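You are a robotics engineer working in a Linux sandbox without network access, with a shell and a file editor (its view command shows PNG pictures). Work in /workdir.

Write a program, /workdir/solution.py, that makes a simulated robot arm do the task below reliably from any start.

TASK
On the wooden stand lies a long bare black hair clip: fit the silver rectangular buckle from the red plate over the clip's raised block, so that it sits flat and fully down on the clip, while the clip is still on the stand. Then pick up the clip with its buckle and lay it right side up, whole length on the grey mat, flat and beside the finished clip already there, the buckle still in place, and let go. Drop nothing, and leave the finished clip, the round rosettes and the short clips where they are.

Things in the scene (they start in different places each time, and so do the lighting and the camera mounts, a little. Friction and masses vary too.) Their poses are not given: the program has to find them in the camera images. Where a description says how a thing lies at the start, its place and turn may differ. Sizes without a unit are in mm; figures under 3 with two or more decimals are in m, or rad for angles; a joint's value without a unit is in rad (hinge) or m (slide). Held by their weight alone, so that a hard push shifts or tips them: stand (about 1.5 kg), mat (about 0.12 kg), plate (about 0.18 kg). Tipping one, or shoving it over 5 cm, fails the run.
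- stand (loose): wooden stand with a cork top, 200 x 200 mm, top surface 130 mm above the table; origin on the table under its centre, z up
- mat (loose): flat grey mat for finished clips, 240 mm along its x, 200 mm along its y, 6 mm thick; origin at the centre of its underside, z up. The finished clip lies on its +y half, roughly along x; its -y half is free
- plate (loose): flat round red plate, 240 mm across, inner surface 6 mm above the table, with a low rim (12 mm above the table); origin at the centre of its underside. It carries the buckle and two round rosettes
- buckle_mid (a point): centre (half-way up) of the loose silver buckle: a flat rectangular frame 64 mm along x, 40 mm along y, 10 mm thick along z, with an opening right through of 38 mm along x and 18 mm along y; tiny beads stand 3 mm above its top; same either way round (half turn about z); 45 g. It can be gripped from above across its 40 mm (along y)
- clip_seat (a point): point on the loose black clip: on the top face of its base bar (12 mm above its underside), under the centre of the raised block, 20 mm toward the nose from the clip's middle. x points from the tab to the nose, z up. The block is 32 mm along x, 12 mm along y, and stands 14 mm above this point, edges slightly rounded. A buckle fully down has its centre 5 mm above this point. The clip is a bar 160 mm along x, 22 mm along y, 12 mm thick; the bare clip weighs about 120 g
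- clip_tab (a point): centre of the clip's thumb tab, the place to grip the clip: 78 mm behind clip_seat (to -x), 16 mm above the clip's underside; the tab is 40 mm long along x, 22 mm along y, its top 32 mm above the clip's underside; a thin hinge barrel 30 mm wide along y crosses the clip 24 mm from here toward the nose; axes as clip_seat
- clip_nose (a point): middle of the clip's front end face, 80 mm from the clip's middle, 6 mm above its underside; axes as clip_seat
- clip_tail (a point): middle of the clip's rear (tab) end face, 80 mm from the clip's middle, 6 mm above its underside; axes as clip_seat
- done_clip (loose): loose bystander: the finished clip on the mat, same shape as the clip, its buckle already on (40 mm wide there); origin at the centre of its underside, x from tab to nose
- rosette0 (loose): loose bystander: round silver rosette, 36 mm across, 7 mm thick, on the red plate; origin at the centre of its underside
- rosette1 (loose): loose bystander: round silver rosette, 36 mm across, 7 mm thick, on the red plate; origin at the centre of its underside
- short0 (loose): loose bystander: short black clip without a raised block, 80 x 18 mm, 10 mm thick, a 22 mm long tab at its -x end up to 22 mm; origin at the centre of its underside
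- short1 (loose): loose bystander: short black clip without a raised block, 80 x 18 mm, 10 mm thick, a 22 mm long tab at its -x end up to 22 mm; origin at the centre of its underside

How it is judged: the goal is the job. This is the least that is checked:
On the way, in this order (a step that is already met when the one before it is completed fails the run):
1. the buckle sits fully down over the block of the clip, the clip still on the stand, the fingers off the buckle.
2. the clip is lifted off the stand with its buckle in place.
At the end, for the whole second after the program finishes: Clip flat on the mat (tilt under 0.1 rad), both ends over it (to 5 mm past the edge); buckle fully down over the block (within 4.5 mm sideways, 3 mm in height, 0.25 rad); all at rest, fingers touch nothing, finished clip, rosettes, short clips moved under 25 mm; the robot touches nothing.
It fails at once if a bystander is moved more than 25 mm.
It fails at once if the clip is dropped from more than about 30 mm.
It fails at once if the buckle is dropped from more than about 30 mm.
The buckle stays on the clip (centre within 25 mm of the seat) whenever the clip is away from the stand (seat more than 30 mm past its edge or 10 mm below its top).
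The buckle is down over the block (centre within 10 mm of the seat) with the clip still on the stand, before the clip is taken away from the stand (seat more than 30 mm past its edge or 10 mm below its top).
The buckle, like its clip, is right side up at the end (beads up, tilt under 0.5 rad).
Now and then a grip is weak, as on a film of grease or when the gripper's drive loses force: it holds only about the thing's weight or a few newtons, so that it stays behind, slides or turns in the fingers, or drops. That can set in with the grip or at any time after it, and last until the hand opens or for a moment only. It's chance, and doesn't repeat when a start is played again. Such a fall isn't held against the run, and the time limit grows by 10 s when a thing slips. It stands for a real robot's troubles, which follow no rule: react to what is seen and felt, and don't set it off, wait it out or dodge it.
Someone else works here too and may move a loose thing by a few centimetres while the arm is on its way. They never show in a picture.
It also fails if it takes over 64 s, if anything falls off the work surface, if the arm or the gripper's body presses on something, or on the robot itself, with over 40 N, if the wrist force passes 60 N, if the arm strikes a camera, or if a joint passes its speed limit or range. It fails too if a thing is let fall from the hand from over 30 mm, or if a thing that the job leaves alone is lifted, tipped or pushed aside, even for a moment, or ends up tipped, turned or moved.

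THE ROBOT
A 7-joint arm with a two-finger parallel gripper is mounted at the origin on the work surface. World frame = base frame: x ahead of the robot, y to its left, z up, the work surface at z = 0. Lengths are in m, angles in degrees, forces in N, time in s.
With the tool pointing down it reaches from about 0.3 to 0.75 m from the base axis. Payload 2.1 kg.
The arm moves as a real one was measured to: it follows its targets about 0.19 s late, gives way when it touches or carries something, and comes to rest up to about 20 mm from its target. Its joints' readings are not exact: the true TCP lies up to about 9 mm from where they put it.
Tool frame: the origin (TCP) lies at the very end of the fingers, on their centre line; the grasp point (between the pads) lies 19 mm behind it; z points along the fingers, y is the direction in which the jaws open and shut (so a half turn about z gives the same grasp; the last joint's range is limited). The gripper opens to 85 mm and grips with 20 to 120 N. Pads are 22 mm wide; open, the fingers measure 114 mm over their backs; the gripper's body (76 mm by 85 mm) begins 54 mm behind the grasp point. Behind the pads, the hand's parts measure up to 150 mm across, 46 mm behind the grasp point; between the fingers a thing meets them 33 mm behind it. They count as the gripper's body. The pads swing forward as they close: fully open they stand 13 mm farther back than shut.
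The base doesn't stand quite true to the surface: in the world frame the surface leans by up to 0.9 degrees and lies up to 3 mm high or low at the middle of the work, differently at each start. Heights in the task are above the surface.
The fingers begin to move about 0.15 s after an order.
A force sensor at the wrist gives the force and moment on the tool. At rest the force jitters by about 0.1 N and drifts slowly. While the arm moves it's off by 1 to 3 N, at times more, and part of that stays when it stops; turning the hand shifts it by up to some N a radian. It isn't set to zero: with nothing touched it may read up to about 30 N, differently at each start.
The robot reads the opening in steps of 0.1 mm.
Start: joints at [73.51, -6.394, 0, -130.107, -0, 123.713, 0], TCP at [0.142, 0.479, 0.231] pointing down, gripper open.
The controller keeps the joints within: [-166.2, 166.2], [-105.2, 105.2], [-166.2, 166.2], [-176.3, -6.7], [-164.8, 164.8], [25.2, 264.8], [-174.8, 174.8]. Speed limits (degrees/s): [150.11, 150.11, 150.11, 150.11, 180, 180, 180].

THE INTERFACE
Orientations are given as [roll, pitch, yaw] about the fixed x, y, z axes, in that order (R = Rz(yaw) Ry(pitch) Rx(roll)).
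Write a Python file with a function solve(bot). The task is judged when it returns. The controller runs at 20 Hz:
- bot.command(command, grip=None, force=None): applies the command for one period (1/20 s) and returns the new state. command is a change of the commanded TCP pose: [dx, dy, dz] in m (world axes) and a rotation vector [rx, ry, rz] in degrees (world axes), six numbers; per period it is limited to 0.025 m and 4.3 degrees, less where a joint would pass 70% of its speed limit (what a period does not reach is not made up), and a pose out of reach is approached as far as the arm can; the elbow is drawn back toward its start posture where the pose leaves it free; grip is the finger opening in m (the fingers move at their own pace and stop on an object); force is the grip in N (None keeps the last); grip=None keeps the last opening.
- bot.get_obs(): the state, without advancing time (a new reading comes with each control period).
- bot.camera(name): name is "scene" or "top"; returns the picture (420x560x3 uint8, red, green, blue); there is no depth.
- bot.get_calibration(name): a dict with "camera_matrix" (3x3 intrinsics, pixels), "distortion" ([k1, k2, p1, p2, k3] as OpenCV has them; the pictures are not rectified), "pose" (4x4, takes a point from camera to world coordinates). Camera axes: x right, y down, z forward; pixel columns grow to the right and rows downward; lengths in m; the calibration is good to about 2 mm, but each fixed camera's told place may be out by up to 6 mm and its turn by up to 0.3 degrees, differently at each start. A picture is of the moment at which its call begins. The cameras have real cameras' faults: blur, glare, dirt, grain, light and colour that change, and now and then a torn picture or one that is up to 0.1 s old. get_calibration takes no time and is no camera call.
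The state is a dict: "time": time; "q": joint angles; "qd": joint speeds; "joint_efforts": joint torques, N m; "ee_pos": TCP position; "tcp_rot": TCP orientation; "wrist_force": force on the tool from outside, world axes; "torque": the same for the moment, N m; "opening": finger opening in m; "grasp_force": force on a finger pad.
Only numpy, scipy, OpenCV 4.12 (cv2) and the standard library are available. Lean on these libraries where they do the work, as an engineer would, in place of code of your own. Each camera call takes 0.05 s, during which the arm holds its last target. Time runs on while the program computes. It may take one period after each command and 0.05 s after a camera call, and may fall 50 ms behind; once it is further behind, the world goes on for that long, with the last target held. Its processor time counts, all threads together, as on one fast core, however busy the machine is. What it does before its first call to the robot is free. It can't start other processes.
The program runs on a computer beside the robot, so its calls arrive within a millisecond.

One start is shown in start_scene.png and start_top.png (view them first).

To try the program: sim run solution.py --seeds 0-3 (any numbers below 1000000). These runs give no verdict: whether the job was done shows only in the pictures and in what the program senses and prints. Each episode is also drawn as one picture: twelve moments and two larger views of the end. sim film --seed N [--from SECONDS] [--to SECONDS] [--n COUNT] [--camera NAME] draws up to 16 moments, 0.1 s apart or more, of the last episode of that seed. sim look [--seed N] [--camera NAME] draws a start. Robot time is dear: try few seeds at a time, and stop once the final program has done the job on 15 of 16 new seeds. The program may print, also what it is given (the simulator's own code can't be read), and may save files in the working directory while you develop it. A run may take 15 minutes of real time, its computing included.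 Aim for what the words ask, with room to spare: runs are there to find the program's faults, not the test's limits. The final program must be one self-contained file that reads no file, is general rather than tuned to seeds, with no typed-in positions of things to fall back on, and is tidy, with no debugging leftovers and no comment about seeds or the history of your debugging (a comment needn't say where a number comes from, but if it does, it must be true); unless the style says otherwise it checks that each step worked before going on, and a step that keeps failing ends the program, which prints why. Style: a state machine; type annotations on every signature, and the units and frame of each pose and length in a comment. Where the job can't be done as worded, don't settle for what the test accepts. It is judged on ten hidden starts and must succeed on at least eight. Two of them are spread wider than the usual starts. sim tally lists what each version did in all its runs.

View /workdir/start_scene.png

View /workdir/start_top.png

```bash
cd /workdir; ls -la; sim --help; sim run --help; sim look --help; sim film --help; nproc; python3 -V; python3 -c "import matplotlib"
```

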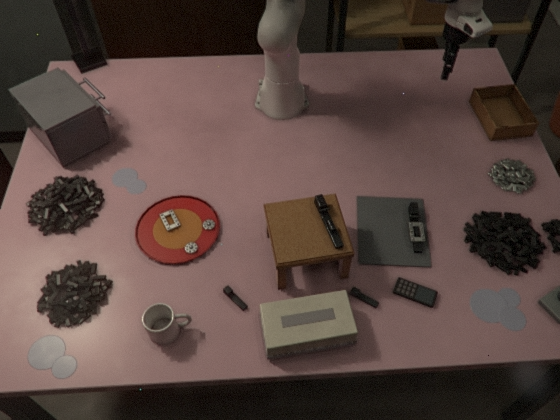

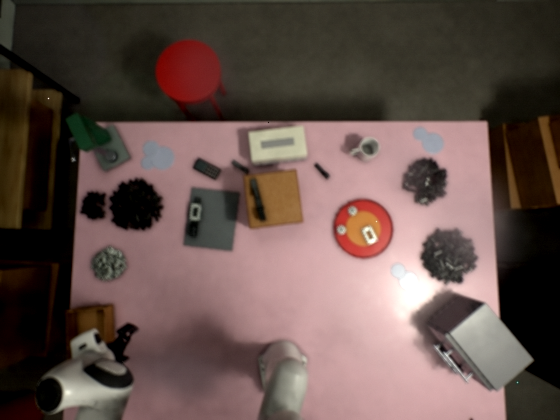

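```text
total 592
drwxr-xr-x  3 agent agent   4096 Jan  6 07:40 .
drwxr-xr-x 23 root  root    4096 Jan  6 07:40 ..
drwxr-xr-x  2 agent agent   4096 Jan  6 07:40 pics
-rw-r--r--  1 agent agent 338470 Jan  1  1970 start_scene.png
-rw-r--r--  1 agent agent 252681 Jan  1  1970 start_top.png
usage: sim [-h] {run,look,film,tally} ...

positional arguments:
  {run,look,film,tally}

options:
  -h, --help            show this help message and exit
usage: sim run [-h] [--seeds SEEDS] [--film] program

positional arguments:
  program

options:
  -h, --help     show this help message and exit
  --seeds SEEDS
  --film
usage: sim look [-h] [--seed SEED] [--camera CAMERA]

options:
  -h, --help       show this help message and exit
  --seed SEED
  --camera CAMERA
usage: sim film [-h] [--seed SEED] [--from START] [--to STOP] [--n N]
                [--camera CAMERA]

options:
  -h, --help       show this help message and exit
  --seed SEED
  --from START
  --to STOP
  --n N
  --camera CAMERA
4
Python 3.13.15
Traceback (most recent call last):
  File "<string>", line 1, in <module>
    import matplotlib
ModuleNotFoundError: No module named 'matplotlib'
```

```bash
cd /workdir; mkdir -p data; cat > grab.py <<'E'
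import numpy as np, pickle, os, time
def solve(bot):
    d={'obs':bot.get_obs()}
    for n in ('scene','top'):
        d[n+'_cal']=bot.get_calibration(n)
        d[n]=[]
    for i in range(8):
        for n in ('scene','top'):
            d[n].append(bot.camera(n))
    k=len([f for f in os.listdir('data') if f.startswith('g')])
    pickle.dump(d,open('data/g%d_%d.pkl'%(k,os.getpid()),'wb'))
    print(d['obs']);print(d['scene_cal']);print(d['top_cal']); print(os.getcwd(), bot.get_obs()['time'])
E
time sim run grab.py --seeds 0-1; ls data pics; sim look --seed 2; sim tally
```

```text
seed 0: ran (2.1 s)
  peaks (forces smoothed over 0.04 s; joint_speed as a share of its limit): {'wrist_N': 0.03, 'joint_speed': 0.0}
  printed:
    {'time': 0.0, 'q': array([ 7.35094899e+01, -6.05705724e+00,  1.90264336e-03, -1.30074247e+02,
           -5.45621197e-04,  1.23715303e+02,  1.87762432e-03]), 'qd': array([-0.12175007, -0.01386752, -0.08271602,  0.00243693,  0.05687108,
            0.17660422,  0.03852656]), 'joint_efforts': array([ -0.07632047, -27.91158053,  -0.19200891,  23.25797382,
             0.66004399,   2.51789433,  -0.05951955]), 'ee_pos': array([0.14181706, 0.47910837, 0.22863758]), 'tcp_rot': array([179.99933708,   0.30188722,  73.50980605]), 'wrist_force': array([  3.37147448,   6.41883091, -10.74764105]), 'torque': array([ 0.1605443 , -0.21073745, -0.07866272]), 'grasp_force': 0.0, 'opening': 0.08537600000000001}
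    {'camera_matrix': array([[528.03333333,   0.        , 295.25      ],
           [  0.        , 528.03333333, 222.68333333],
           [  0.        ,   0.        ,   1.        ]]), 'distortion': array([-0.0103,  0.    ,  0.    ,  0.    ,  0.    ]), 'pose': array([[ 0.06700138,  0.81042473, -0.58199878,  1.39878398],
           [ 0.99765944, -0.04643356,  0.05019538, -0.05898489],
           [ 0.0136553 , -0.58399973, -0.81163899,  1.24774363],
           [ 0.        ,  0.        ,  0.        ,  1.        ]])}
    {'camera_matrix': array([[306.31416667,   0.        , 278.45      ],
           [  0.        , 306.31416667, 210.12416667],
           [  0.        ,   0.        ,   1.        ]]), 'distortion': array([0., 0., 0., 0., 0.]), 'pose': array([[-0.00734038, -0.99390827,  0.10996572,  0.47018621],
           [-0.99995307,  0.00799104,  0.00547742, -0.01199024],
           [-0.0063228 , -0.10992035, -0.99392029,  1.24544952],
           [ 0.        ,  0.        ,  0.        ,  1.        ]])}
    /workdir 0.8
seed 1: ran (2.1 s)
  peaks (forces smoothed over 0.04 s; joint_speed as a share of its limit): {'wrist_N': 0.04, 'joint_speed': 0.0}
  printed:
    {'time': 0.0, 'q': array([ 7.35106851e+01, -6.05395140e+00,  2.17746432e-04, -1.30075289e+02,
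           -2.76518459e-04,  1.23718887e+02, -4.97138442e-04]), 'qd': array([-0.09640424, -0.00220725,  0.12359668,  0.09140053,  0.06633443,
            0.08933275,  0.0392946 ]), 'joint_efforts': array([ -0.32968503, -27.59265022,  -0.4689854 ,  23.37433452,
             0.66767341,   2.5462693 ,  -0.06000208]), 'ee_pos': array([0.14182111, 0.47911149, 0.2286077 ]), 'tcp_rot': array([179.99975047,   0.30245085,  73.51155213]), 'wrist_force': array([ 0.93897791, -6.16285296, -2.7726008 ]), 'torque': array([-0.06571813,  0.00680533, -0.06512137]), 'grasp_force': 0.0, 'opening': 0.08537600000000001}
    {'camera_matrix': array([[528.03333333,   0.        , 295.25      ],
           [  0.        , 528.03333333, 222.68333333],
           [  0.        ,   0.        ,   1.        ]]), 'distortion': array([-0.0103,  0.    ,  0.    ,  0.    ,  0.    ]), 'pose': array([[ 0.1012704 ,  0.79265299, -0.60120341,  1.41617492],
           [ 0.99484753, -0.07779245,  0.06501325, -0.06899122],
           [ 0.00476386, -0.60468964, -0.79644695,  1.19714261],
           [ 0.        ,  0.        ,  0.        ,  1.        ]])}
    {'camera_matrix': array([[306.31416667,   0.        , 278.45      ],
           [  0.        , 306.31416667, 210.12416667],
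           [  0.        ,   0.        ,   1.        ]]), 'distortion': array([0., 0., 0., 0., 0.]), 'pose': array([[-2.00898694e-02, -9.94036746e-01,  1.07179033e-01,
             4.68071540e-01],
           [-9.99796101e-01,  2.01925856e-02, -1.26900193e-04,
             1.00208963e-02],
           [-2.03807834e-03, -1.07159728e-01, -9.94239729e-01,
             1.26537149e+00],
           [ 0.00000000e+00,  0.00000000e+00,  0.00000000e+00,
             1.00000000e+00]])}
    /workdir 0.8
2 run
data:
g0_866.pkl
g1_865.pkl

pics:
picture: /workdir/pics/look_1.png
version 1, grab.py: 2 runs, on seeds 0-1; peak wrist force 0 N, highest fall 0 mm, largest shift of a thing to be left alone 0 mm
The program as it stands hasn't run.

real	0m11.372s
user	0m0.046s
sys	0m0.008s
```

```bash
cd /workdir; cat > grab.py <<'E'
import numpy as np, pickle, os, time
def solve(bot):
    d={'obs':bot.get_obs()}
    for n in ('scene','top'):
        d[n+'_cal']=bot.get_calibration(n)
        d[n]=[]
    for i in range(6):
        for n in ('scene','top'):
            d[n].append(bot.camera(n))
    f='data/g%d.pkl'%(time.time()*1000)
    pickle.dump(d,open(f,'wb'))
    print(f)
E
mv data/g0_* data/s0.pkl; mv data/g1_* data/s1.pkl
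sim run grab.py --seeds 2-13 > log; python3 - <<'E'
import re,os
t=open('log').read()
for s,f in re.findall(r'seed (\d+):.*?(data/g\d+.pkl)',t,re.S): os.rename(f,f'data/s{s}.pkl')
import pickle,cv2,numpy as np
for n in ('scene','top'):
  ims=[np.median(pickle.load(open(f'data/s{s}.pkl','rb'))[n],0).astype('uint8')[...,::-1] for s in range(12)]
  cv2.imwrite(f'pics/all_{n}.png',np.vstack([np.hstack(ims[i*3:i*3+3]) for i in range(4)]))
E
ls data pics
```

View /workdir/pics/all_scene.png

View /workdir/pics/all_top.png

```text
data:
s0.pkl
s1.pkl
s10.pkl
s11.pkl
s12.pkl
s13.pkl
s2.pkl
s3.pkl
s4.pkl
s5.pkl
s6.pkl
s7.pkl
s8.pkl
s9.pkl

pics:
all_scene.png
all_top.png
look_1.png
```

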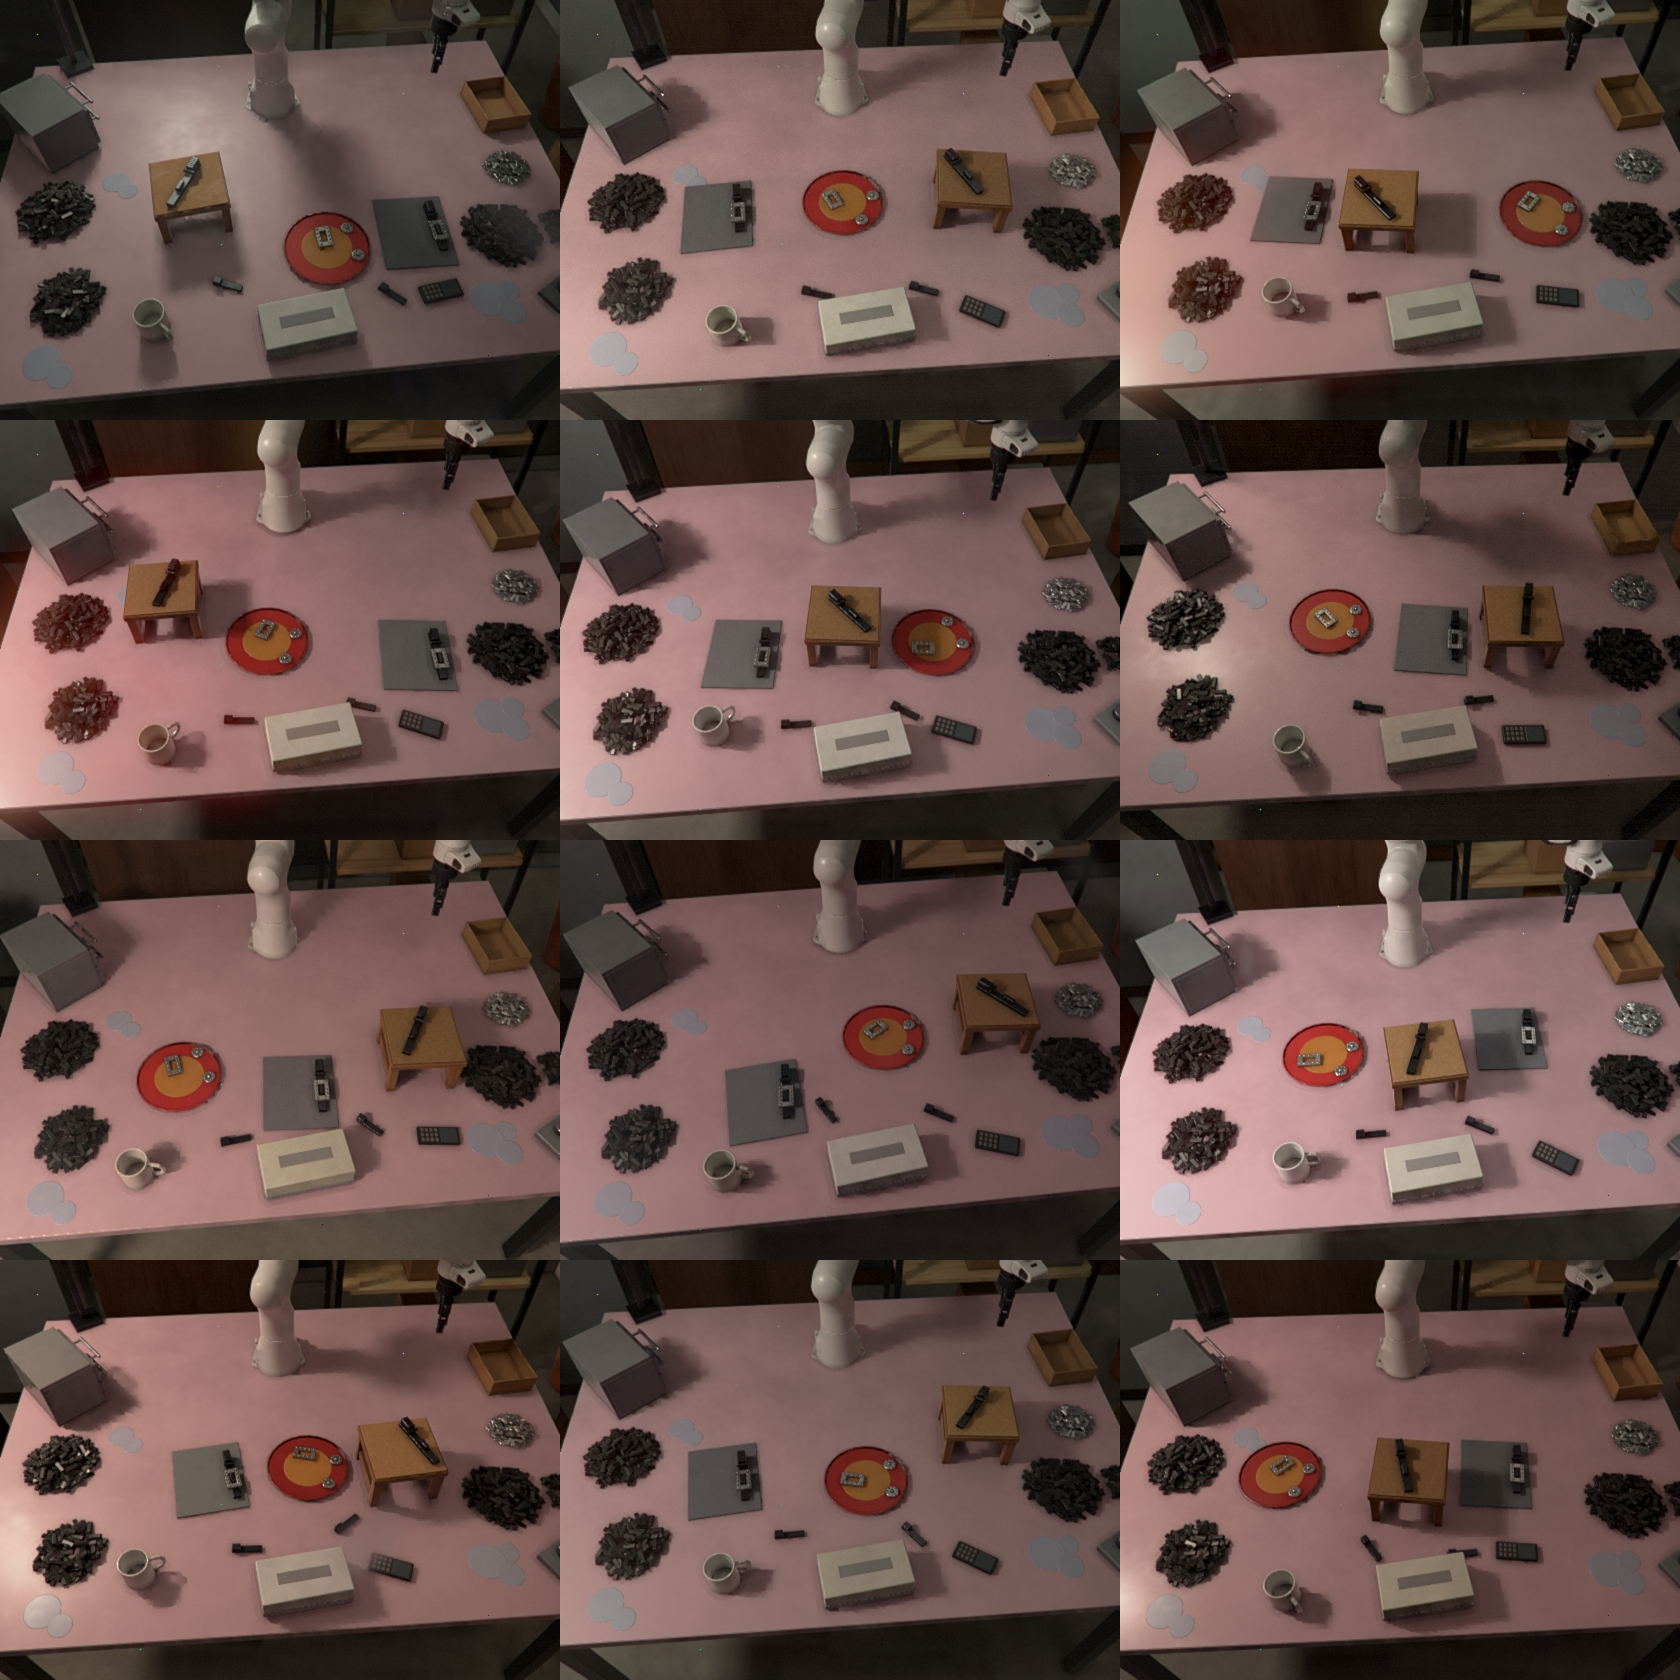

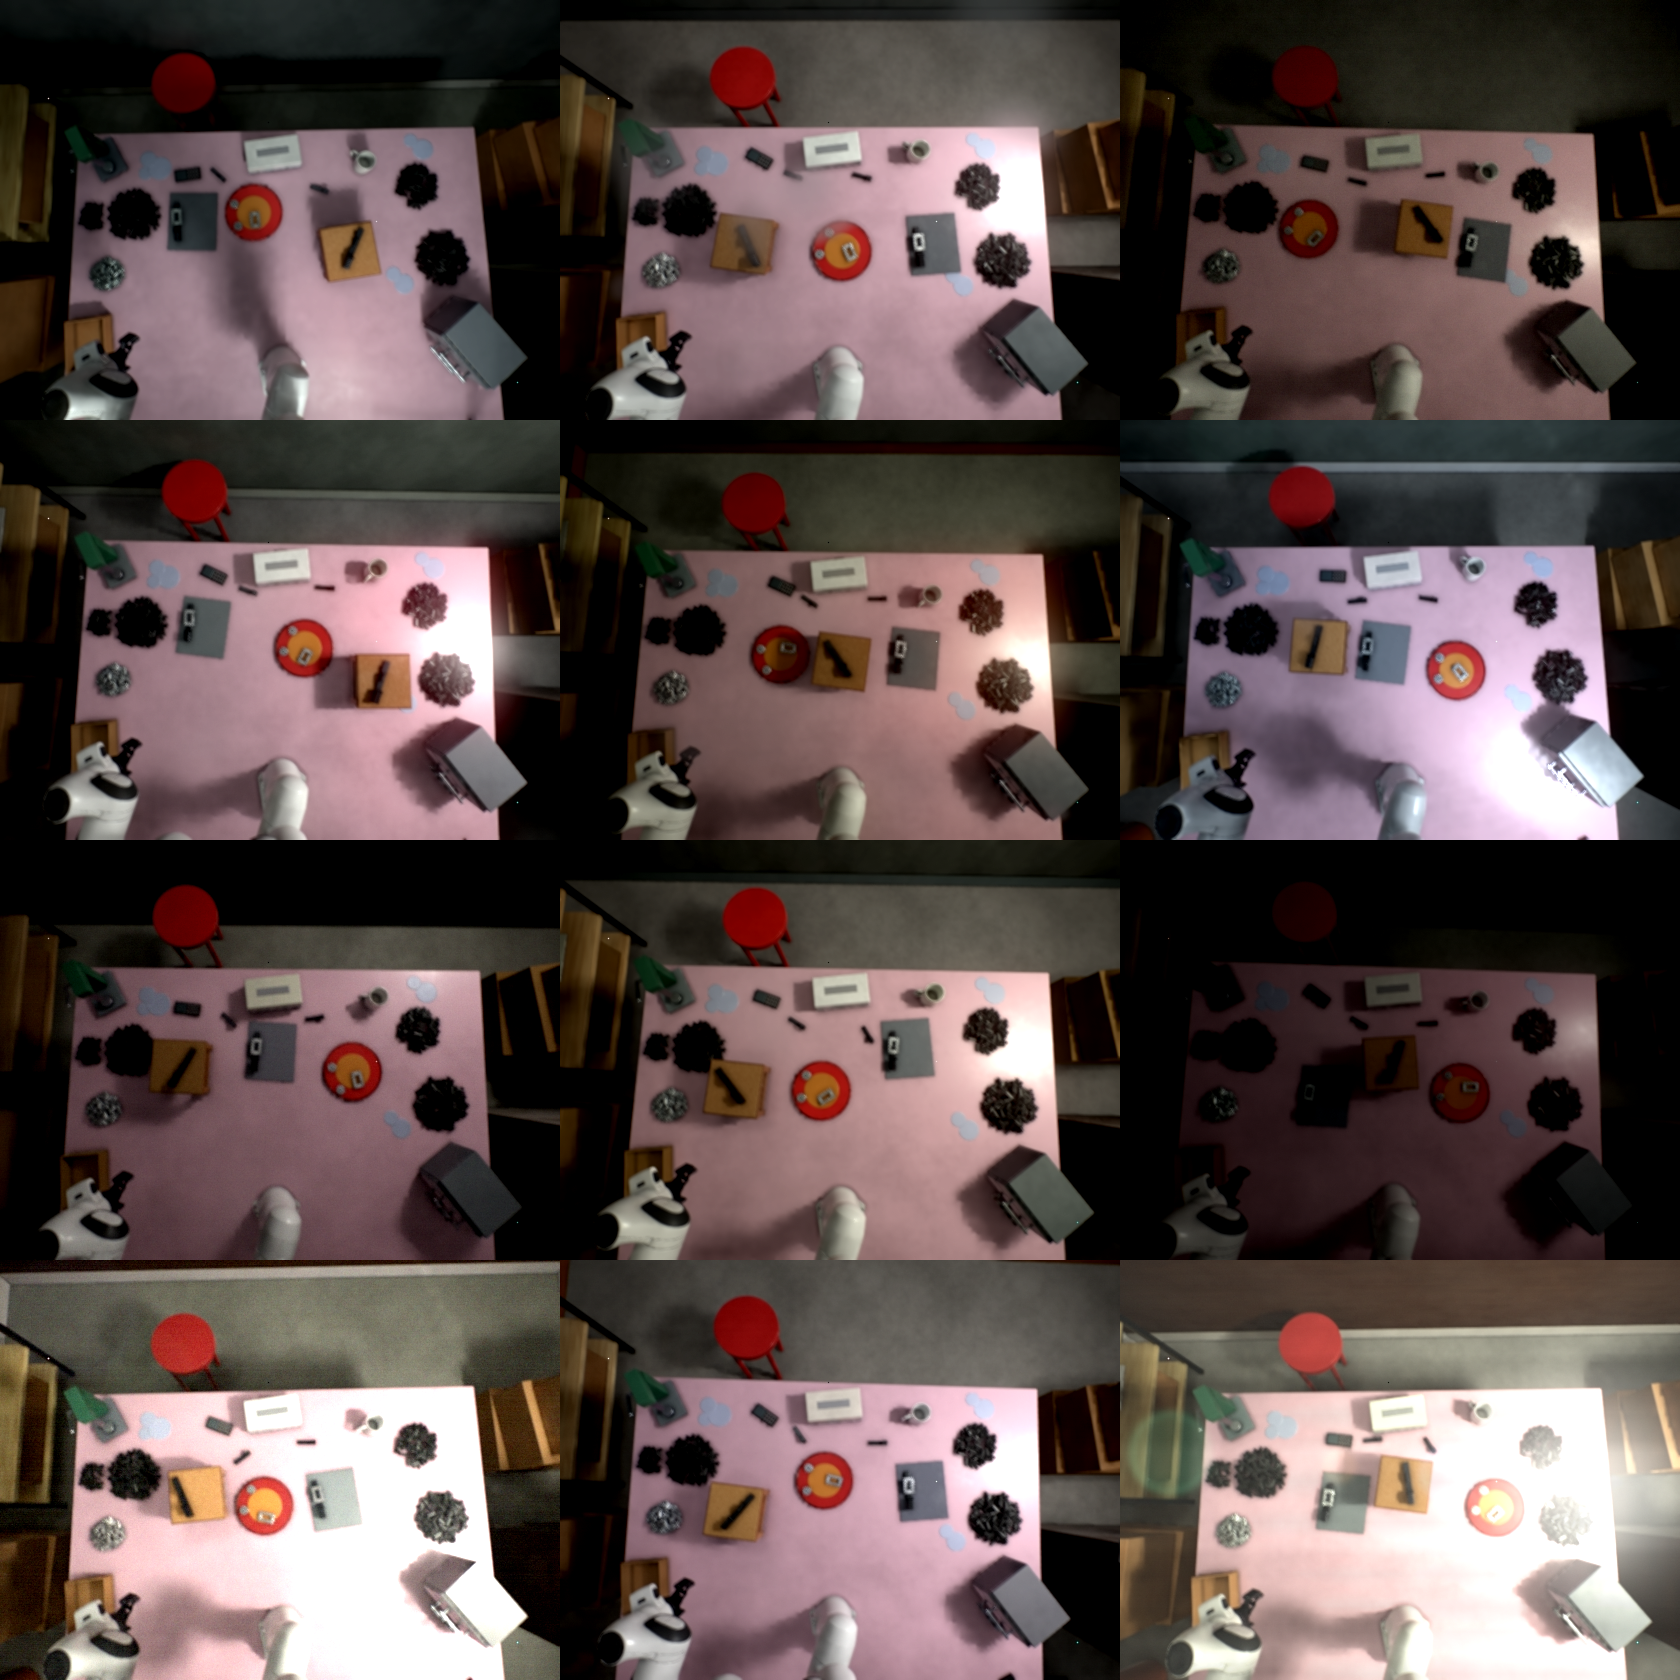

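```bash
cd /workdir; cat > z.py <<'E'
import pickle,cv2,numpy as np
c={0:[(190,190),(326,245),(415,232)],1:[(412,180),(285,202),(160,215)],4:[(283,195),(372,220),(183,233)],8:[(305,212),(203,215),(390,198)]}
rows=[]
for s,l in c.items():
  im=np.median(pickle.load(open(f'data/s{s}.pkl','rb'))['scene'],0)[...,::-1]
  im=(255*(im/255)**0.7).astype('uint8')
  rows.append(np.hstack([cv2.resize(im[y-42:y+42,x-50:x+50],None,fx=6,fy=6,interpolation=cv2.INTER_CUBIC) for x,y in l]))
cv2.imwrite('pics/z.png',np.vstack(rows))
d=pickle.load(open('data/s1.pkl','rb'))
for n in('scene','top'):
  a=np.array(d[n],float);print(a.std(0).mean(),a.mean((1,2,3)))
E
python3 z.py
```

View /workdir/pics/z.png

```text
7.326397795211673 [91.60631378 91.1408305  92.3149178  93.74393566 91.00073129 90.8780428
 90.99196995 91.88686933]
0.5099248656373553 [92.11370181 92.11600907 92.11239229 92.1140462  92.114375   92.11566468
 92.11573129 92.11381661]
```

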